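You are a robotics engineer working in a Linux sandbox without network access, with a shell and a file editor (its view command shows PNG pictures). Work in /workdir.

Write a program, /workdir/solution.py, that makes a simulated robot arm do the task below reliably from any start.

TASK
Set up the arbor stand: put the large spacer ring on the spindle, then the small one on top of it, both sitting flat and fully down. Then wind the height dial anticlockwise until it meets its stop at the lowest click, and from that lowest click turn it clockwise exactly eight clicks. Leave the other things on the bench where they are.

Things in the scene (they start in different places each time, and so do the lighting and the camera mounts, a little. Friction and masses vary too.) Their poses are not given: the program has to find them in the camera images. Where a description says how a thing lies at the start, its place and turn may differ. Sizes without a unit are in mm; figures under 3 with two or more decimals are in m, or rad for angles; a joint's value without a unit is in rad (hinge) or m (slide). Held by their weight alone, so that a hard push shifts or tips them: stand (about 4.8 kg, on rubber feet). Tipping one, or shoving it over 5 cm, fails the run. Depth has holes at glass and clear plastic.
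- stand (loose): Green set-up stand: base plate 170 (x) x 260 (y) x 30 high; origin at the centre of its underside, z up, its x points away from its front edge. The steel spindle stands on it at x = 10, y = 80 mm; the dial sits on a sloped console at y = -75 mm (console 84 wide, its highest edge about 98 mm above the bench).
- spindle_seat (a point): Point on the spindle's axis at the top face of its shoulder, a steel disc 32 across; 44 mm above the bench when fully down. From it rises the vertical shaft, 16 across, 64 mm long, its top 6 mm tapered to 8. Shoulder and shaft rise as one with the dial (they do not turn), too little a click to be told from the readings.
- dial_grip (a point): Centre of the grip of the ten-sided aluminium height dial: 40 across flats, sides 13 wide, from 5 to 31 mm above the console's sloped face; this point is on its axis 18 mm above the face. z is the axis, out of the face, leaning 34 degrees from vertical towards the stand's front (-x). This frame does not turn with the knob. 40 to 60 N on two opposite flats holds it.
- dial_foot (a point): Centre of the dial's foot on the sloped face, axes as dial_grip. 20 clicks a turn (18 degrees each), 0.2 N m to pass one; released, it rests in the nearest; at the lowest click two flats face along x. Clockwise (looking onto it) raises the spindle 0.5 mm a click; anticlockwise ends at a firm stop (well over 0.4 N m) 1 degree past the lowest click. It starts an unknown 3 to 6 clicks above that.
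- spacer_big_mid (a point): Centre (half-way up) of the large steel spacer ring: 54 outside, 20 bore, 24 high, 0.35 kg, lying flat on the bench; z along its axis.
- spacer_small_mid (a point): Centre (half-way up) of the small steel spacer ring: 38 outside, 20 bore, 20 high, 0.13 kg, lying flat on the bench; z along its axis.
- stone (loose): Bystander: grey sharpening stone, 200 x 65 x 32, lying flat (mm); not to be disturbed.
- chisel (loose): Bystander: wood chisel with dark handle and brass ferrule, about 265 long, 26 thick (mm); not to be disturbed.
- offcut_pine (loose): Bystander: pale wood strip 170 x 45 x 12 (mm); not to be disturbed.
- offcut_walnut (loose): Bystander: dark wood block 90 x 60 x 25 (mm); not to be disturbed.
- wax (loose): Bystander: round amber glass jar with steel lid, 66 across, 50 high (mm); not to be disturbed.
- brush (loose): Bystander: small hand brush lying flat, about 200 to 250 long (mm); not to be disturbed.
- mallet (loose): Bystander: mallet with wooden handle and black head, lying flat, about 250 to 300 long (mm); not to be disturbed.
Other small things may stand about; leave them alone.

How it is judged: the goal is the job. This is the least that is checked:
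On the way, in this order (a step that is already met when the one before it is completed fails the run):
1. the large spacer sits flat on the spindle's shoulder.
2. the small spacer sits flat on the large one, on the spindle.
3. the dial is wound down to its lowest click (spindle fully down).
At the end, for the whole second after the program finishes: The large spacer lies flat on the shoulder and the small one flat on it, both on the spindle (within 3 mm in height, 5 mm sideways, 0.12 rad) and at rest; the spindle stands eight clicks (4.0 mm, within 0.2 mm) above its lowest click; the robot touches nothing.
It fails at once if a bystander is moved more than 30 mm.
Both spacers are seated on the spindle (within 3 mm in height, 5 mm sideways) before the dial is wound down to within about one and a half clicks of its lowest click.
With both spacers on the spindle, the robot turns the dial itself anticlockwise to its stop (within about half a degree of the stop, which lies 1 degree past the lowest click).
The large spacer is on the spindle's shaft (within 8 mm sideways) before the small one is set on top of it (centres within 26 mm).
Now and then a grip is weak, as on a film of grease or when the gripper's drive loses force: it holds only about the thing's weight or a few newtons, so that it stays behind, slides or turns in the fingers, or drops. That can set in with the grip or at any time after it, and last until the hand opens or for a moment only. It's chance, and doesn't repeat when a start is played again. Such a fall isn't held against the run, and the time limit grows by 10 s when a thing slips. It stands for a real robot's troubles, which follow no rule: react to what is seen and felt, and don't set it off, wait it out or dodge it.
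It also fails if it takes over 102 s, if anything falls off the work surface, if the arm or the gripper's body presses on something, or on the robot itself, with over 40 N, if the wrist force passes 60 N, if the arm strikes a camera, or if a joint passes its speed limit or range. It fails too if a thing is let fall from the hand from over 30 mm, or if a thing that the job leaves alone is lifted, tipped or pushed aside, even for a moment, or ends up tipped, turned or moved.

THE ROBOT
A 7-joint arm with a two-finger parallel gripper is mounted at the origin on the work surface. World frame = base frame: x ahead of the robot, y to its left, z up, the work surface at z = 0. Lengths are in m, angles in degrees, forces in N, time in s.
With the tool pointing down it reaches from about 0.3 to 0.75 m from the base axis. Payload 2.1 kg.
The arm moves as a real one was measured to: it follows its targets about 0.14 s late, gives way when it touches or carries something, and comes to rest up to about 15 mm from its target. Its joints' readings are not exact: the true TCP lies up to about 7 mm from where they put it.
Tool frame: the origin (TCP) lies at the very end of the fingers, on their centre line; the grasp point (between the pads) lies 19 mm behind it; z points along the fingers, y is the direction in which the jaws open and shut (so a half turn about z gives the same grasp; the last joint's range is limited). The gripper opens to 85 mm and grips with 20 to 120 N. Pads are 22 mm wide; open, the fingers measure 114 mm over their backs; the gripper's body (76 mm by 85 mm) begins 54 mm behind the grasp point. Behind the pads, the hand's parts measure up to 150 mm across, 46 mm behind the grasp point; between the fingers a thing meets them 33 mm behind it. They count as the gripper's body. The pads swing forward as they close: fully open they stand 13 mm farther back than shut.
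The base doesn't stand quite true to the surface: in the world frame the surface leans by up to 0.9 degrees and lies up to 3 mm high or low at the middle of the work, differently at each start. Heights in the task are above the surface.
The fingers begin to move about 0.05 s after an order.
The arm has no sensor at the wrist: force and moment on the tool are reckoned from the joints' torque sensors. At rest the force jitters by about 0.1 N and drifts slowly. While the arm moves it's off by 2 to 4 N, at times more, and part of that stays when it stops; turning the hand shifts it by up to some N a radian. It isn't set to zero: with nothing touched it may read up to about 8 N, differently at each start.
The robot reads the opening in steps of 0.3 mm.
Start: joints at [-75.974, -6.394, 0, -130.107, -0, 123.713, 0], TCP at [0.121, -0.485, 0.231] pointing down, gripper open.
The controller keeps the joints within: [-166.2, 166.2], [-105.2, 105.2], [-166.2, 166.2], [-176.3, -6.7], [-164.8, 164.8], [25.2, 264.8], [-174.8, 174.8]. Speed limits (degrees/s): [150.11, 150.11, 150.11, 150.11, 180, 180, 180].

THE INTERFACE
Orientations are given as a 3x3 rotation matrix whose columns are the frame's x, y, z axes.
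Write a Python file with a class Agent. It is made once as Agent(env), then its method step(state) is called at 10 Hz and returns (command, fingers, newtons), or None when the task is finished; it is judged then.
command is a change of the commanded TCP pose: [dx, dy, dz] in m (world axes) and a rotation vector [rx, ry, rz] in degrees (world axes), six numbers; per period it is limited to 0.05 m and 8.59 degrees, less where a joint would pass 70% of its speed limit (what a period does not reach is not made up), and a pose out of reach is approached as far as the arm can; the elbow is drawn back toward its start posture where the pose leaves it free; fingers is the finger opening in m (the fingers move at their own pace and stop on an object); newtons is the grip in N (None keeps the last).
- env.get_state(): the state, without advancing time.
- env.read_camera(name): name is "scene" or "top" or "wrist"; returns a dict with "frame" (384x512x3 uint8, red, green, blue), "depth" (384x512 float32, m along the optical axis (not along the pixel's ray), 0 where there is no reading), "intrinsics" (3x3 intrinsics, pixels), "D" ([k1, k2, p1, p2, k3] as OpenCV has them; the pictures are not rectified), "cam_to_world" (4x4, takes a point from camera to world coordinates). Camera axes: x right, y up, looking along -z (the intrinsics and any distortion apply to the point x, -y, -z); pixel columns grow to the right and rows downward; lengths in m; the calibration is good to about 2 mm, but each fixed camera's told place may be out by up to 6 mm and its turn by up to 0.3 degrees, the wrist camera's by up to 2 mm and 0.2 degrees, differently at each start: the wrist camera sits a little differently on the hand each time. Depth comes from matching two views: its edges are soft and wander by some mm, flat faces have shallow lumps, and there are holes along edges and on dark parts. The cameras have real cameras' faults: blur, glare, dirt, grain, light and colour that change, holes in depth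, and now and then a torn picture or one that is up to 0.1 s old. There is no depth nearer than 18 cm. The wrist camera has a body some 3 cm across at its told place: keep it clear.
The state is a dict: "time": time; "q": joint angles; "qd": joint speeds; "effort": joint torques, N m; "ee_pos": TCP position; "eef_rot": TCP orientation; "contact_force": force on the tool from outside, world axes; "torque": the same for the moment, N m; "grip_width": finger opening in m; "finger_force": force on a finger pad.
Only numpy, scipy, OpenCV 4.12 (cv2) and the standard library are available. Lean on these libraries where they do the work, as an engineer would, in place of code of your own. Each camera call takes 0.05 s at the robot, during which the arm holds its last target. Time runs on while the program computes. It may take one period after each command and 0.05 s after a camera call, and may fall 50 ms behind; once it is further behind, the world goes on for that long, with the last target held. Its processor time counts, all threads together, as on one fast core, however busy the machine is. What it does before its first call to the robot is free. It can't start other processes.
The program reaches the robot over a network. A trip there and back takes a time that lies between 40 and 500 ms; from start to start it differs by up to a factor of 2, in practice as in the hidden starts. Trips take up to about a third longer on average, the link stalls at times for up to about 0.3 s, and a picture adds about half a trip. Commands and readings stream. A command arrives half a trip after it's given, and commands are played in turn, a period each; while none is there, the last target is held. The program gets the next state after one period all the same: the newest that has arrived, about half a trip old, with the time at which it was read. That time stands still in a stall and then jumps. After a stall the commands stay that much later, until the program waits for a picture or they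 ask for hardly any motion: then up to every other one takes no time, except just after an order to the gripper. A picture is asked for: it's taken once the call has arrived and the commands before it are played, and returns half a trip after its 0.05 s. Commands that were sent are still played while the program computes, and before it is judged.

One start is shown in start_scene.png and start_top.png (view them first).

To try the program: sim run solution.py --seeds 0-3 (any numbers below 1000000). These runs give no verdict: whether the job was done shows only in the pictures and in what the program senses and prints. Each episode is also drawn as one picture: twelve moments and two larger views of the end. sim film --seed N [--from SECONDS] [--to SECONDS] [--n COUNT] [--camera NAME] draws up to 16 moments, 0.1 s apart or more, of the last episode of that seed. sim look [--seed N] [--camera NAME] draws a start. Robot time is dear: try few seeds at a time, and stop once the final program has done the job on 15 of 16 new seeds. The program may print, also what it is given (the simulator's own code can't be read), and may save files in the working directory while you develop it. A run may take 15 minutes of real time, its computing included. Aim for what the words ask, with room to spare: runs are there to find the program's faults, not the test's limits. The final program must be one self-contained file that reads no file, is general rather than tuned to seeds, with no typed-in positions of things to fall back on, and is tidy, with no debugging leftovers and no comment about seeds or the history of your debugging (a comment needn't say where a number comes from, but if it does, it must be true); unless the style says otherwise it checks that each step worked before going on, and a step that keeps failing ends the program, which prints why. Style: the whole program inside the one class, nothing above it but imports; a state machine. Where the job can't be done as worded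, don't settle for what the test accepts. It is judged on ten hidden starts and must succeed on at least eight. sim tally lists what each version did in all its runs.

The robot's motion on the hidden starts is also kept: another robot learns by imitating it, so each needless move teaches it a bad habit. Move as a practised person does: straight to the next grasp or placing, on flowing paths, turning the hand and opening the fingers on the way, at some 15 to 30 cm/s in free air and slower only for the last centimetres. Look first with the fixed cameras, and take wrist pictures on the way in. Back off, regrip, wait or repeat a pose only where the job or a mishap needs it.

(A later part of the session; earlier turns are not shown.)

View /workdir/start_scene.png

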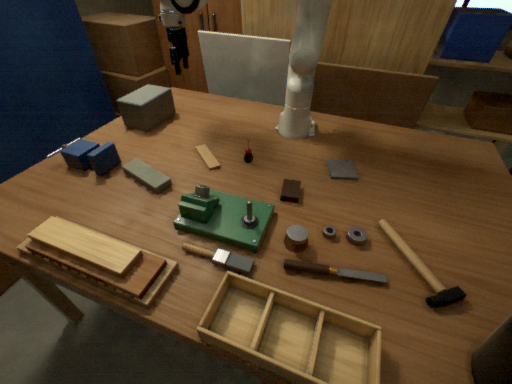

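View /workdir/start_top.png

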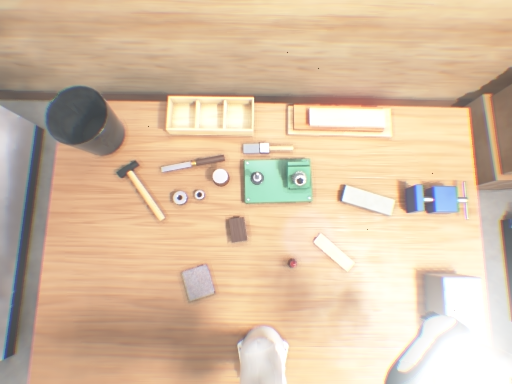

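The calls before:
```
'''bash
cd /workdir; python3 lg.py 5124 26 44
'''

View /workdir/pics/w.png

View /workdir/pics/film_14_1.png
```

```text
26.01 thread_ri [593.9 -107.6 122.3] [  2.7   0.7  -3.0] trim [ -3.8   0.3   7.2] [  0.4  -0.0  -0.1] F [ -5.6  -1.6  -4.0] w 36.0 f 19
26.11 thread_ri [593.9 -107.6 122.3] [  2.6   1.0  -3.2] trim [ -4.4   0.1   7.8] [  0.5  -0.1  -0.1] F [ -5.3  -1.7  -4.0] w 36.0 f 19
26.21 thread_ri [593.9 -107.6 122.3] [  2.5   1.2  -3.2] trim [ -4.9  -0.2   8.5] [  0.5  -0.1  -0.1] F [ -5.6  -2.3  -4.9] w 36.0 f 19
26.31 thread_ri [593.9 -107.6 122.3] [  2.4   1.4  -2.8] trim [ -5.3  -0.5   9.0] [  0.6  -0.1  -0.1] F [ -5.6  -2.4  -5.9] w 36.0 f 19
26.40 thread_ri [593.9 -107.6 122.3] [  2.1   1.6  -2.3] trim [ -5.8  -0.8   9.5] [  0.6  -0.1  -0.1] F [ -6.4  -2.5  -6.2] w 36.0 f 19
26.50 thread_ri [593.9 -107.6 122.3] [  1.8   1.8  -1.5] trim [ -6.1  -1.1   9.8] [  0.7  -0.2  -0.1] F [ -6.4  -2.7  -6.2] w 36.0 f 19
26.60 thread_ri [593.9 -107.6 122.3] [  1.5   2.0  -0.8] trim [ -6.4  -1.5  10.0] [  0.7  -0.2  -0.1] F [ -6.2  -3.0  -7.3] w 36.0 f 19
26.71 thread_ri [593.9 -107.6 122.3] [  1.1   1.7  -0.2] trim [ -6.7  -1.9  10.0] [  0.6  -0.2  -0.0] F [ -5.9  -2.2  -7.7] w 36.0 f 19
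26.80 thread_ri [593.9 -107.6 119.4] [  0.7   1.4   3.0] trim [ -6.7  -1.9  10.0] [  0.5  -0.2   0.1] F [ -5.0  -2.7  -7.4] w 36.0 f 19
26.90 thread_ri [594.0 -107.5 112.1] [  0.2   1.0  10.6] trim [ -6.7  -1.9  10.0] [  0.4  -0.2   0.2] F [ -5.6  -2.8  -7.5] w 36.0 f 19
26.92 thread_ri [594.1 -107.5 104.3] [  0.1   0.9  18.4] trim [ -6.7  -1.9  10.0] [  0.4  -0.2   0.2] F [ -5.5  -2.6  -7.7] w 36.0 f 19
26.92 thread_ri [594.2 -107.5  96.6] [ -0.0   0.9  26.1] trim [ -6.7  -1.9  10.0] [  0.4  -0.2   0.2] F [ -5.5  -2.6  -7.7] w 36.0 f 19
27.21 thread_ri [594.2 -107.5  88.8] [ -1.6   0.8  32.3] trim [ -6.7  -1.9  10.0] [  0.3  -0.1   0.4] F [ -4.7  -1.3  -6.8] w 36.0 f 19
27.31 thread_ri [594.3 -107.5  83.5] [ -2.0   0.9  36.7] trim [ -6.7  -1.9  10.0] [  0.3  -0.1   0.4] F [ -4.1  -2.1  -7.0] w 36.0 f 19
27.41 thread_ri [594.3 -107.5  79.6] [ -3.1   1.2  37.9] trim [ -6.7  -1.9  10.0] [  0.3  -0.3   0.4] F [ -4.2  -1.2  -4.9] w 36.0 f 19
27.50 thread_ri [594.4 -107.5  75.8] [ -4.8   1.5  37.8] trim [ -6.7  -1.9  10.0] [  0.3  -0.3   0.4] F [ -5.0  -1.5  -4.3] w 36.0 f 19
27.60 thread_ri [594.4 -107.4  73.3] [ -5.1   0.5  35.1] trim [ -6.7  -1.9  10.0] [  0.2  -0.6   0.4] F [ -5.3  -1.1  -5.0] w 36.0 f 19
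27.71 thread_ri [594.4 -107.4  73.3] [ -5.3  -0.0  27.7] trim [ -6.7  -1.9  10.0] [  0.1  -0.7   0.3] F [ -4.4  -2.6  -4.7] w 36.0 f 18
27.81 thread_ri [594.4 -107.4  73.3] [ -4.5  -0.3  21.3] trim [ -6.7  -1.9  10.0] [  0.1  -0.8   0.3] F [ -5.3  -3.0  -4.4] w 34.6 f 66
27.91 thread_ri [594.4 -107.4  73.3] [ -3.9  -0.0  16.0] trim [ -6.7  -1.9  10.0] [  0.1  -0.8   0.3] F [ -4.4  -2.1  -4.8] w 34.6 f 66
28.01 thread_ri [594.4 -107.4  73.3] [ -3.8   0.2  11.9] trim [ -6.7  -1.9  10.0] [  0.1  -0.8   0.4] F [ -5.2  -2.2  -5.1] w 34.6 f 66
28.11 thread_ri [594.4 -107.4  73.3] [ -3.9   0.1   9.3] trim [ -6.7  -1.9  10.0] [  0.1  -0.7   0.4] F [ -4.3  -2.3  -4.9] w 34.6 f 66
28.21 thread_ri [594.4 -107.4  72.3] [ -3.9   0.1   9.4] trim [ -6.7  -1.9  10.0] [  0.1  -0.7   0.4] F [ -4.4  -2.0  -5.5] w 34.6 f 66
28.30 thread_ri [594.4 -107.4  71.3] [ -3.9   0.1  10.4] trim [ -6.7  -1.9  10.0] [  0.1  -0.7   0.4] F [ -4.6  -2.0  -5.3] w 34.6 f 66
28.41 thread_ri [594.5 -107.4  70.3] [ -3.9   0.1  11.4] trim [ -6.7  -1.9  10.0] [  0.1  -0.7   0.4] F [ -4.3  -2.2  -5.2] w 34.6 f 66
28.42 thread_ri [594.5 -107.4  69.3] [ -3.9   0.1  12.4] trim [ -6.7  -1.9  10.0] [  0.1  -0.7   0.4] F [ -4.5  -2.1  -5.1] w 34.6 f 66
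28.42 thread_ri [594.5 -107.4  68.3] [ -4.0   0.1  13.4] trim [ -6.7  -1.9  10.0] [  0.1  -0.7   0.4] F [ -4.5  -2.1  -5.1] w 34.6 f 66
28.70 thread_ri [594.5 -107.4  67.3] [ -4.0   0.1  14.4] trim [ -6.7  -1.9  10.0] [  0.1  -0.7   0.5] F [ -4.1  -2.0  -5.2] w 34.6 f 66
28.81 thread_ri [594.5 -107.4  66.3] [ -3.9   0.1  15.3] trim [ -6.7  -1.9  10.0] [  0.1  -0.7   0.5] F [ -4.4  -1.5  -4.8] w 34.6 f 66
28.91 thread_ri [594.5 -107.4  65.3] [ -4.0   0.1  16.2] trim [ -6.7  -1.9  10.0] [  0.1  -0.7   0.5] F [ -4.9  -1.7  -4.1] w 34.6 f 66
29.00 thread_ri [594.5 -107.4  64.3] [ -4.0   0.1  17.2] trim [ -6.7  -1.9  10.0] [  0.1  -0.7   0.5] F [ -4.9  -1.8  -3.6] w 34.6 f 66
29.10 thread_ri [594.5 -107.4  63.3] [ -3.9   0.1  18.1] trim [ -6.7  -1.9  10.0] [  0.1  -0.7   0.5] F [ -5.3  -2.0  -3.1] w 34.6 f 66
29.20 thread_ri [594.5 -107.4  62.3] [ -4.0   0.1  19.0] trim [ -6.7  -1.9  10.0] [  0.1  -0.7   0.5] F [ -5.4  -2.0  -2.4] w 34.6 f 66
29.30 thread_ri [594.5 -107.4  62.3] [ -4.0   0.1  19.0] trim [ -6.7  -1.9  10.0] [  0.1  -0.7   0.6] F [ -5.5  -1.9  -2.2] w 34.6 f 66
29.41 thread_ri [594.5 -107.4  62.3] [ -4.0   0.1  18.9] trim [ -6.7  -1.9  10.0] [  0.1  -0.7   0.6] F [ -5.8  -1.9  -1.4] w 34.6 f 66
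29.51 thread_ri [594.5 -107.4  62.3] [ -3.9   0.1  18.9] trim [ -6.7  -1.9  10.0] [  0.1  -0.7   0.6] F [ -6.1  -1.9  -0.8] w 34.6 f 66
29.60 thread_ri [594.5 -107.4  62.3] [ -3.9   0.1  18.9] trim [ -6.7  -1.9  10.0] [  0.1  -0.8   0.6] F [ -6.4  -1.9  -0.3] w 34.6 f 66
29.71 thread_ri [594.5 -107.4  62.3] [ -4.0   0.1  18.5] trim [ -6.7  -1.9  10.0] [  0.1  -0.8   0.6] F [ -5.1  -1.8  -4.0] w 39.3 f 0
29.81 reach_dia [ -5.1   0.7  12.5] F [ -5.7  -0.6  -4.1] spin 0.0 29.5 tz 0.27 e7 0.35 q [  2.2 140.9 -25.1] w 54.1 f 0
29.91 reach_dia [ -5.8   1.3   0.6] F [ -6.3  -1.1  -4.6] spin 0.0 29.6 tz 0.31 e7 0.40 q [  2.2 141.1 -25.1] w 58.1 f 0
30.01 reach_dia [ -6.1   1.6 -15.6] F [ -5.2  -1.7  -4.0] spin 0.0 29.6 tz 0.26 e7 0.35 q [  2.2 141.2 -25.1] w 58.1 f 0
30.10 reach_dia [ -6.1   1.6 -35.9] F [ -5.1  -2.4  -3.8] spin 0.0 29.6 tz 0.25 e7 0.31 q [  2.2 141.3 -25.1] w 58.1 f 0
30.15 reach_dia [ -6.0   1.7 -55.0] F [ -5.0  -2.2  -3.5] spin 0.0 29.6 tz 0.24 e7 0.32 q [  2.2 141.3 -25.1] w 58.1 f 0
30.15 reach_dia [ -4.0   4.2 -68.0] F [ -5.0  -2.2  -3.5] spin 0.0 29.6 tz 0.24 e7 0.32 q [  2.2 141.3 -25.1] w 58.1 f 0
30.41 reach_dia [  0.9   8.6 -74.5] F [ -5.4  -1.9  -5.4] spin 0.0 29.7 tz 0.25 e7 0.52 q [  2.1 141.3 -25.1] w 58.1 f 0
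30.51 reach_dia [  7.5  13.9 -73.2] F [ -6.6  -1.6  -7.8] spin 0.0 29.7 tz 0.31 e7 0.73 q [  2.0 140.5 -25.1] w 58.1 f 0
30.60 reach_dia [ 14.5  19.3 -63.7] F [ -5.0  -1.1  -7.5] spin 0.0 29.7 tz 0.26 e7 0.70 q [  2.0 138.9 -25.0] w 58.1 f 0
30.71 reach_dia [ 23.1  23.9 -44.2] F [ -5.8  -1.4  -5.5] spin 0.0 28.7 tz 0.33 e7 0.74 q [  2.0 137.1 -24.3] w 58.1 f 0
30.81 reach_dia [ 31.3  26.1 -24.3] F [ -4.9  -0.2  -5.8] spin 0.0 26.7 tz 0.28 e7 0.65 q [  2.0 136.7 -23.0] w 59.8 f 0
30.90 reach_dia [ 35.5  26.3 -10.1] F [ -4.7   0.0  -6.0] spin 0.0 24.5 tz 0.27 e7 0.63 q [  2.0 136.8 -21.8] w 60.1 f 0
31.01 reach_dia [ 36.4  23.9  -0.8] F [ -3.7  -0.4  -6.2] spin 0.0 21.6 tz 0.23 e7 0.56 q [  2.3 138.2 -20.5] w 60.1 f 0
31.10 reach_dia [ 36.2  22.4   1.4] F [ -4.6   0.9  -5.0] spin 0.0 19.0 tz 0.26 e7 0.66 q [  2.9 140.4 -19.6] w 60.1 f 0
31.20 reach_dia [ 34.5  20.9   0.4] F [ -4.1   0.2  -6.6] spin 0.0 16.3 tz 0.24 e7 0.59 q [  3.8 143.2 -18.8] w 60.1 f 0
31.31 reach_dia [ 32.3  20.1  -1.7] F [ -3.3   1.0  -6.6] spin 0.0 13.3 tz 0.22 e7 0.54 q [  4.9 146.3 -18.0] w 60.1 f 0
31.41 reach_dia [ 31.0  21.0  -3.1] F [ -3.1   0.9  -6.6] spin 0.0 10.6 tz 0.21 e7 0.58 q [  6.1 149.2 -17.2] w 60.1 f 0
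31.50 reach_dia [ 30.6  23.1  -3.9] F [ -4.0   0.2  -6.3] spin 0.0 8.2 tz 0.24 e7 0.59 q [  7.4 151.9 -16.7] w 60.1 f 0
31.60 reach_dia [ 29.9  25.4  -4.6] F [ -3.4   1.1  -6.8] spin 0.0 5.6 tz 0.23 e7 0.60 q [  9.2 154.8 -16.4] w 60.1 f 0
31.70 reach_dia [ 29.5  27.9  -4.9] F [ -2.4   1.6  -6.8] spin 0.0 3.0 tz 0.22 e7 0.53 q [ 11.2 157.7 -16.3] w 60.1 f 0
31.81 reach_dia [ 29.1  30.6  -4.9] F [ -3.3   1.0  -6.5] spin 0.0 -0.1 tz 0.26 e7 0.24 q [ 13.8 160.9 -16.3] w 60.1 f 0
31.90 reach_dia [ 30.8  35.5  -4.5] F [ -1.7   1.1  -6.8] spin 0.0 -2.9 tz 0.18 e7 -0.23 q [ 16.3 163.6 -16.3] w 60.1 f 0
32.00 reach_dia [ 33.7  42.1  -3.7] F [ -2.3   3.1  -7.5] spin 0.0 -5.8 tz 0.29 e7 -0.28 q [ 19.8 166.5 -16.9] w 60.1 f 0
32.11 reach_dia [ 32.8  44.2  -2.7] F [ -1.8   2.1  -7.4] spin 0.0 -8.6 tz 0.24 e7 -0.30 q [ 24.9 169.6 -19.1] w 60.1 f 0
32.20 reach_dia [ 28.7  41.1  -1.7] F [ -2.3   3.6  -8.0] spin 0.0 -10.9 tz 0.33 e7 -0.26 q [ 30.6 172.0 -22.4] w 60.1 f 0
32.30 reach_dia [ 21.2  33.5  -0.7] F [ -0.7   3.4  -7.9] spin 0.0 -13.3 tz 0.28 e7 -0.36 q [ 38.9 174.4 -28.0] w 60.1 f 0
32.41 reach_dia [ 12.3  24.5   0.4] F [ -0.3   4.5  -9.2] spin 0.0 -15.7 tz 0.32 e7 -0.15 q [ 51.0 176.7 -37.1] w 60.1 f 0
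32.51 reach_dia [  2.9  16.3   0.5] F [ -0.9   2.5  -8.6] spin 0.0 -17.1 tz 0.26 e7 0.12 q [ 62.3 177.9 -46.7] w 60.1 f 0
33.02 reach_dia [-12.7   3.1   0.7] F [ -2.4   1.9  -6.8] spin 0.0 -17.5 tz 0.27 e7 -0.13 q [ 75.0 178.2 -59.9] w 60.1 f 0
33.12 grip_dial [-13.2   5.8   2.6] F [ -2.2   1.9  -6.7] spin 0.0 -18.0 tz 0.25 e7 -0.23 q [ 75.6 178.3 -60.3] w 60.1 f 0
33.46 grip_dial [-14.1  11.1  10.0] F [ -1.8   2.3  -8.3] spin 0.0 -18.0 tz 0.31 e7 -0.13 q [ 77.6 178.3 -62.3] w 60.1 f 0
33.56 grip_dial [-18.1  19.1  18.5] F [ -2.0   2.4  -8.9] spin 0.0 -18.1 tz 0.34 e7 -0.15 q [ 78.1 178.3 -62.7] w 60.1 f 0
33.66 grip_dial [-20.8  23.2  24.9] F [ -2.1   2.5  -9.2] spin 0.0 -18.2 tz 0.33 e7 -0.18 q [ 80.1 178.3 -64.6] w 60.1 f 0
33.76 grip_dial [-21.6  23.1  28.2] F [ -3.0   4.3  -8.1] spin 0.0 -18.2 tz 0.38 e7 -0.07 q [ 83.2 178.3 -67.8] w 60.1 f 0
33.86 grip_dial [-20.3  20.6  27.6] F [ -3.6   3.2  -6.3] spin 0.0 -19.7 tz 0.33 e7 0.11 q [ 86.5 177.9 -70.0] w 60.1 f 0
33.95 grip_dial [-18.1  17.4  24.8] F [ -3.1   2.7  -7.3] spin 0.0 -22.4 tz 0.32 e7 0.82 q [ 88.4 177.5 -69.6] w 60.1 f 0
34.06 grip_dial [-15.3  13.6  20.3] F [ -1.6   3.0  -6.4] spin 0.0 -27.1 tz 0.28 e7 0.68 q [ 89.4 177.2 -66.2] w 60.1 f 0
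34.15 grip_dial [-13.5  12.2  17.7] F [ -0.7   3.5  -6.2] spin 0.0 -31.7 tz 0.27 e7 0.61 q [ 89.6 177.1 -61.8] w 60.1 f 0
34.26 grip_dial [-11.6  11.7  15.7] F [ -0.2   3.4  -5.1] spin 0.0 -37.5 tz 0.23 e7 0.58 q [ 89.8 177.0 -56.3] w 60.1 f 0
34.36 grip_dial [-10.5  11.7  15.5] F [  1.0   2.5  -6.0] spin 0.0 -42.9 tz 0.17 e7 0.41 q [ 90.3 176.9 -51.4] w 60.1 f 0
34.45 grip_dial [-10.8  11.7  17.1] F [ -1.3   3.7  -5.0] spin 0.0 -48.1 tz 0.23 e7 0.51 q [ 91.1 176.6 -47.2] w 60.1 f 0
34.56 grip_dial [-12.7  11.3  20.6] F [  0.3   4.6  -4.1] spin 0.0 -54.2 tz 0.24 e7 0.53 q [ 92.3 176.2 -42.5] w 60.1 f 0
34.66 grip_dial [-12.9   9.3  21.1] F [  0.9   5.6  -3.4] spin 0.0 -59.8 tz 0.29 e7 0.57 q [ 93.6 175.8 -38.5] w 60.1 f 0
34.76 grip_dial [-11.9   7.0  19.5] F [  1.4   2.9  -4.2] spin 0.0 -64.6 tz 0.16 e7 0.37 q [ 95.3 175.3 -35.6] w 60.1 f 0
34.85 grip_dial [-10.6   4.9  17.2] F [  1.8   3.6  -4.5] spin 0.0 -67.1 tz 0.19 e7 0.48 q [ 96.9 175.0 -34.9] w 60.1 f 0
34.96 grip_dial [ -8.1   2.7  12.5] F [  2.2   4.2  -4.9] spin 0.0 -68.5 tz 0.24 e7 0.25 q [ 98.2 174.7 -34.9] w 60.1 f 0
35.06 grip_dial [ -5.0   1.5   7.1] F [  2.5   3.6  -4.5] spin 0.0 -69.2 tz 0.19 e7 0.06 q [ 99.0 174.6 -34.9] w 60.1 f 0
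35.15 grip_dial [ -2.8   0.9   3.5] F [  2.0   3.0  -5.3] spin 0.0 -69.7 tz 0.17 e7 0.11 q [ 99.5 174.6 -34.9] w 60.1 f 0
35.26 grip_dial [ -1.1   0.5   1.1] F [  1.6   2.5  -3.8] spin 0.0 -70.0 tz 0.14 e7 0.14 q [ 99.9 174.5 -34.9] w 60.1 f 0
35.36 grip_dial [ -0.2   0.5   0.6] F [  1.6   2.8  -4.0] spin 0.0 -70.3 tz 0.15 e7 0.20 q [100.2 174.5 -34.9] w 60.1 f 0
35.45 grip_dial [  0.2   0.5   0.8] F [  1.4   2.9  -4.6] spin 0.0 -70.5 tz 0.15 e7 0.17 q [100.4 174.4 -34.9] w 60.1 f 0
35.56 grip_dial [  0.3  -0.0   1.0] F [  1.6   2.4  -4.4] spin 0.0 -70.7 tz 0.15 e7 0.15 q [100.6 174.2 -34.9] w 50.4 f 0
35.66 grip_dial [ -2.5  -1.4  -0.1] F [ -5.2   9.2  -5.9] spin 0.0 -71.0 tz 0.26 e7 0.18 q [100.7 174.3 -34.9] w 38.6 f 60
35.76 grip_dial [ -2.7  -1.3  -0.1] F [  0.2   5.2  -2.4] spin 0.0 -71.1 tz 0.19 e7 0.22 q [100.8 174.3 -34.9] w 38.6 f 60
35.85 wind_down [ -2.7  -1.3  -0.1] F [ -0.2   5.3  -2.3] spin -71.3 -71.1 tz 0.19 e7 0.24 q [100.8 174.3 -34.9] w 38.6 f 60
35.96 wind_down [ -2.7  -1.3  -0.1] F [ -1.0   6.0  -1.5] spin -69.4 -71.1 tz 0.19 e7 0.24 q [100.8 174.3 -34.9] w 38.6 f 60
36.06 wind_down [ -2.6  -1.3  -0.1] F [ -1.4   6.3  -1.0] spin -66.1 -71.1 tz 0.20 e7 -0.05 q [100.8 174.3 -34.9] w 38.6 f 61
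36.16 wind_down [ -2.6  -1.4  -0.1] F [ -1.2   6.6  -0.8] spin -61.5 -70.8 tz 0.14 e7 -0.30 q [100.8 174.3 -35.2] w 38.6 f 61
36.26 wind_down [ -2.5  -1.4  -0.0] F [ -3.2   6.8  -2.0] spin -56.0 -69.3 tz 0.06 e7 -0.42 q [100.8 174.2 -36.6] w 38.6 f 61
36.36 wind_down [ -2.4  -1.3   0.0] F [ -4.3   6.6  -3.1] spin -50.4 -66.6 tz 0.00 e7 -0.47 q [100.8 174.1 -39.4] w 38.6 f 60
36.45 wind_down [ -2.4  -1.3   0.1] F [ -3.0   6.9  -3.9] spin -44.8 -62.8 tz 0.17 e7 -0.21 q [100.8 174.0 -43.1] w 38.6 f 60
36.55 wind_down [ -2.2  -1.2   0.2] F [ -2.3   6.5  -3.6] spin -39.2 -57.6 tz 0.23 e7 -0.12 q [100.8 173.8 -48.2] w 38.6 f 60
36.66 wind_down [ -2.0  -1.1   0.3] F [ -5.0   6.8  -5.1] spin -33.6 -51.9 tz 0.05 e7 -0.32 q [100.8 173.7 -53.8] w 38.6 f 60
36.76 wind_down [ -1.8  -1.0   0.4] F [ -4.3   6.0  -4.9] spin -28.0 -46.6 tz 0.07 e7 -0.34 q [100.8 173.5 -59.1] w 38.6 f 60
36.86 wind_down [ -1.7  -0.9   0.5] F [ -4.0   6.4  -5.7] spin -22.5 -40.8 tz 0.28 e7 -0.14 q [100.8 173.4 -64.7] w 38.6 f 60
36.96 wind_down [ -1.5  -0.7   0.6] F [ -5.6   6.4  -5.4] spin -17.9 -35.2 tz 0.08 e7 -0.26 q [100.8 173.3 -70.3] w 38.6 f 60
37.06 wind_down [ -1.4  -0.6   0.6] F [ -5.5   6.1  -6.2] spin -14.6 -29.8 tz 0.07 e7 -0.30 q [100.8 173.2 -75.6] w 38.6 f 60
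37.16 wind_down [ -1.3  -0.5   0.7] F [ -5.7   6.6  -5.9] spin -12.7 -24.4 tz 0.31 e7 -0.07 q [100.8 173.1 -81.0] w 38.6 f 60
37.26 wind_down [ -1.1  -0.2   0.7] F [ -6.4   4.2  -6.3] spin -12.0 -19.7 tz 0.19 e7 -0.10 q [100.8 173.1 -85.6] w 38.6 f 60
37.36 wind_down [ -1.1  -0.1   0.8] F [ -6.4   4.5  -6.8] spin -12.0 -16.4 tz -0.19 e7 -0.46 q [100.9 173.0 -88.9] w 38.6 f 60
37.45 wind_down [ -1.1  -0.1   0.7] F [ -5.1   4.6  -5.1] spin -12.0 -15.3 tz -0.84 e7 -1.24 q [101.0 173.0 -90.1] w 38.6 f 60
37.56 wind_down [ -1.1  -0.1   0.7] F [ -5.5   4.8  -4.0] spin -12.0 -15.1 tz -0.97 e7 -1.44 q [101.1 172.9 -90.4] w 38.6 f 61
37.66 wind_up   [ -1.1  -0.1   0.7] F [ -5.6   4.5  -4.0] spin -13.0 -15.1 tz -0.98 e7 -1.40 q [101.1 172.9 -90.4] w 38.6 f 61
37.76 wind_up   [ -1.1  -0.1   0.7] F [ -5.6   4.5  -3.9] spin -14.9 -15.0 tz -0.99 e7 -1.40 q [101.1 172.9 -90.4] w 38.6 f 61
37.86 wind_up   [ -1.1  -0.0   0.7] F [ -4.8   4.0  -3.9] spin -18.4 -15.1 tz -0.94 e7 -1.03 q [101.1 172.9 -90.4] w 38.6 f 60
37.96 wind_up   [ -1.1  -0.0   0.7] F [ -4.2   3.6  -5.2] spin -23.4 -15.3 tz -0.79 e7 -0.41 q [101.3 172.9 -90.4] w 38.6 f 60
38.05 wind_up   [ -1.1  -0.0   0.7] F [ -4.5   3.4  -5.6] spin -29.2 -16.1 tz -0.28 e7 0.08 q [101.5 172.9 -89.7] w 38.6 f 60
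38.16 wind_up   [ -1.1  -0.0   0.7] F [ -4.6   1.5  -7.3] spin -35.0 -18.0 tz 0.35 e7 0.82 q [101.5 172.9 -87.8] w 38.6 f 60
38.26 wind_up   [ -1.2  -0.2   0.7] F [ -3.5   2.5  -8.3] spin -40.8 -21.6 tz 0.51 e7 0.88 q [101.5 172.9 -84.3] w 38.6 f 60
38.36 wind_up   [ -1.3  -0.4   0.6] F [ -3.7   3.9  -6.2] spin -46.7 -26.4 tz 0.32 e7 0.68 q [101.5 172.9 -79.4] w 38.6 f 60
38.46 wind_up   [ -1.5  -0.5   0.5] F [ -4.7   4.3  -4.9] spin -52.5 -32.1 tz 0.21 e7 0.51 q [101.5 172.9 -73.8] w 38.6 f 60
38.56 wind_up   [ -1.7  -0.7   0.3] F [ -3.8   4.5  -3.2] spin -58.3 -37.8 tz 0.47 e7 0.70 q [101.5 173.0 -68.2] w 38.6 f 61
38.66 wind_up   [ -1.8  -0.8   0.3] F [ -3.7   5.3  -2.5] spin -64.2 -43.4 tz 0.39 e7 0.71 q [101.5 173.2 -62.6] w 38.6 f 61
38.76 wind_up   [ -2.0  -1.0   0.2] F [ -4.4   4.7   0.3] spin -70.0 -49.4 tz 0.13 e7 0.43 q [101.5 173.3 -56.7] w 38.6 f 61
38.85 wind_up   [ -2.1  -1.1   0.0] F [ -3.9   5.4   0.4] spin -75.8 -54.7 tz 0.37 e7 0.67 q [101.5 173.4 -51.4] w 38.6 f 61
38.96 wind_up   [ -2.3  -1.1  -0.1] F [ -4.1   6.8   1.7] spin -81.7 -60.8 tz 0.39 e7 0.76 q [101.5 173.6 -45.4] w 38.6 f 61
39.05 wind_up   [ -2.5  -1.2  -0.2] F [ -4.4   6.5   2.5] spin -87.5 -66.3 tz 0.20 e7 0.51 q [101.5 173.7 -39.9] w 38.6 f 61
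39.16 wind_up   [ -2.7  -1.3  -0.3] F [ -4.4   6.9   3.2] spin -93.3 -72.7 tz 0.39 e7 0.60 q [101.5 173.8 -33.6] w 38.6 f 61
39.26 wind_up   [ -2.9  -1.3  -0.5] F [ -2.0   4.6   2.6] spin -99.2 -78.3 tz 0.36 e7 0.70 q [101.5 174.0 -28.0] w 38.6 f 61
39.35 wind_up   [ -3.0  -1.3  -0.5] F [ -4.5   7.6   2.7] spin -105.0 -83.8 tz 0.24 e7 0.59 q [101.5 174.0 -22.6] w 38.6 f 61
39.46 wind_up   [ -3.2  -1.3  -0.7] F [ -5.6   6.9   4.9] spin -110.8 -90.2 tz 0.35 e7 0.63 q [101.5 174.1 -16.3] w 38.6 f 61
39.55 wind_up   [ -3.4  -1.2  -0.8] F [ -3.5   5.9   4.2] spin -116.7 -95.4 tz 0.44 e7 0.77 q [101.5 174.3 -11.2] w 38.6 f 61
39.66 wind_up   [ -3.5  -1.1  -0.9] F [ -6.2   6.7   6.7] spin -122.5 -101.8 tz 0.20 e7 0.53 q [101.5 174.4  -4.8] w 38.6 f 61
39.76 wind_up   [ -3.8  -1.0  -1.1] F [ -5.2   5.4   7.3] spin -128.3 -107.7 tz 0.36 e7 0.67 q [101.5 174.4   1.1] w 38.6 f 61
39.85 wind_up   [ -3.9  -0.9  -1.2] F [ -4.9   5.9   6.6] spin -134.2 -112.9 tz 0.47 e7 0.82 q [101.5 174.5   6.2] w 38.6 f 62
39.95 wind_up   [ -4.0  -0.8  -1.3] F [ -4.6   5.0   5.9] spin -140.0 -118.7 tz 0.27 e7 0.56 q [101.5 174.6  12.0] w 38.6 f 62
40.05 wind_up   [ -4.2  -0.6  -1.4] F [ -4.7   4.0   6.1] spin -145.8 -124.7 tz 0.33 e7 0.57 q [101.5 174.6  18.0] w 38.6 f 61
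40.16 wind_up   [ -4.3  -0.4  -1.5] F [ -4.1   3.7   7.1] spin -151.6 -130.8 tz 0.50 e7 0.84 q [101.5 174.7  24.1] w 38.6 f 62
40.25 wind_up   [ -4.4  -0.2  -1.6] F [ -5.1   1.7   7.0] spin -156.6 -136.2 tz 0.27 e7 0.56 q [101.5 174.7  29.4] w 38.6 f 61
40.36 wind_up   [ -4.5   0.1  -1.7] F [ -3.8   2.1   7.2] spin -160.1 -142.7 tz 0.40 e7 0.68 q [101.5 174.7  35.9] w 38.6 f 61
40.45 wind_up   [ -4.5   0.2  -1.8] F [ -5.1   1.8   7.9] spin -162.0 -147.7 tz 0.52 e7 0.76 q [101.5 174.8  40.8] w 38.6 f 61
40.56 wind_up   [ -4.6   0.4  -1.8] F [ -4.8   1.7   7.4] spin -163.0 -152.9 tz 0.38 e7 0.64 q [101.5 174.8  46.1] w 38.6 f 62
40.66 wind_up   [ -4.6   0.5  -1.8] F [ -4.9   1.3   8.2] spin -163.0 -156.8 tz 0.28 e7 0.58 q [101.5 174.8  49.9] w 38.6 f 61
40.76 wind_up   [ -4.6   0.6  -1.8] F [ -5.3   1.3   6.7] spin -163.0 -159.3 tz 0.26 e7 0.56 q [101.5 174.8  52.4] w 38.6 f 61
40.86 wind_up   [ -4.6   0.7  -1.8] F [ -5.6   1.7   7.1] spin -163.0 -160.6 tz 0.27 e7 0.56 q [101.5 174.8  53.7] w 38.6 f 61
40.95 wind_up   [ -4.6   0.7  -1.8] F [ -6.3   1.4   7.7] spin -163.0 -161.1 tz 0.27 e7 0.59 q [101.5 174.8  54.2] w 38.6 f 61
41.06 wind_up   [ -4.6   0.7  -1.9] F [ -5.8   1.5   7.5] spin -163.0 -161.3 tz 0.29 e7 0.61 q [101.5 174.8  54.4] w 38.6 f 61
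41.15 wind_up   [ -4.6   0.7  -1.8] F [ -5.5   1.4   7.6] spin -163.0 -161.4 tz 0.30 e7 0.66 q [101.5 174.8  54.5] w 38.6 f 61
41.25 withdraw  [ -2.8   0.4  -4.1] F [  5.6  -4.9  -1.4] spin -163.0 -161.5 tz 0.28 e7 0.62 q [101.5 174.7  54.6] w 45.7 f 0
41.35 withdraw  [  3.6  -1.3  -8.7] F [  6.5  -3.9  -3.0] spin -163.0 -161.5 tz 0.24 e7 0.62 q [101.5 174.4  54.6] w 59.5 f 0
41.45 withdraw  [ 12.1  -4.2 -17.6] F [  5.9  -3.7  -2.1] spin -163.0 -161.7 tz 0.23 e7 0.55 q [101.5 174.3  54.7] w 60.1 f 0
41.56 withdraw  [ 22.2  -7.5 -31.6] F [  5.0  -2.6  -2.2] spin -163.0 -162.1 tz 0.19 e7 0.54 q [101.5 174.3  55.1] w 60.1 f 0
41.66 withdraw  [ 32.2 -10.9 -45.1] F [  5.1  -3.0  -3.9] spin -163.0 -162.6 tz 0.20 e7 0.63 q [100.8 174.3  56.1] w 60.1 f 0
41.76 withdraw  [ 39.3 -14.3 -50.5] F [  6.7  -4.6  -3.9] spin -163.0 -162.8 tz 0.25 e7 0.67 q [ 98.2 174.4  58.9] w 60.1 f 0
41.85 withdraw  [ 40.4 -15.7 -47.9] F [  7.2  -4.2  -5.7] spin -163.0 -163.0 tz 0.23 e7 0.63 q [ 94.5 174.6  62.7] w 60.1 f 1
41.95 withdraw  [ 35.4 -14.9 -36.7] F [  6.4  -6.1  -2.9] spin -163.0 -163.2 tz 0.27 e7 0.56 q [ 89.8 174.9  67.3] w 60.1 f 0
42.06 withdraw  [ 27.5 -11.9 -21.0] F [  7.0  -6.0  -3.5] spin -163.0 -163.4 tz 0.25 e7 0.49 q [ 85.9 175.0  71.2] w 60.1 f 0
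42.16 withdraw  [ 20.0  -8.3 -10.1] F [  6.6  -5.2  -2.6] spin -163.0 -163.5 tz 0.27 e7 0.48 q [ 84.1 175.0  73.1] w 60.1 f 0
42.26 withdraw  [ 13.2  -5.3  -5.0] F [  6.0  -5.5  -1.8] spin -163.0 -163.6 tz 0.29 e7 0.54 q [ 83.7 175.0  73.4] w 60.1 f 0
```

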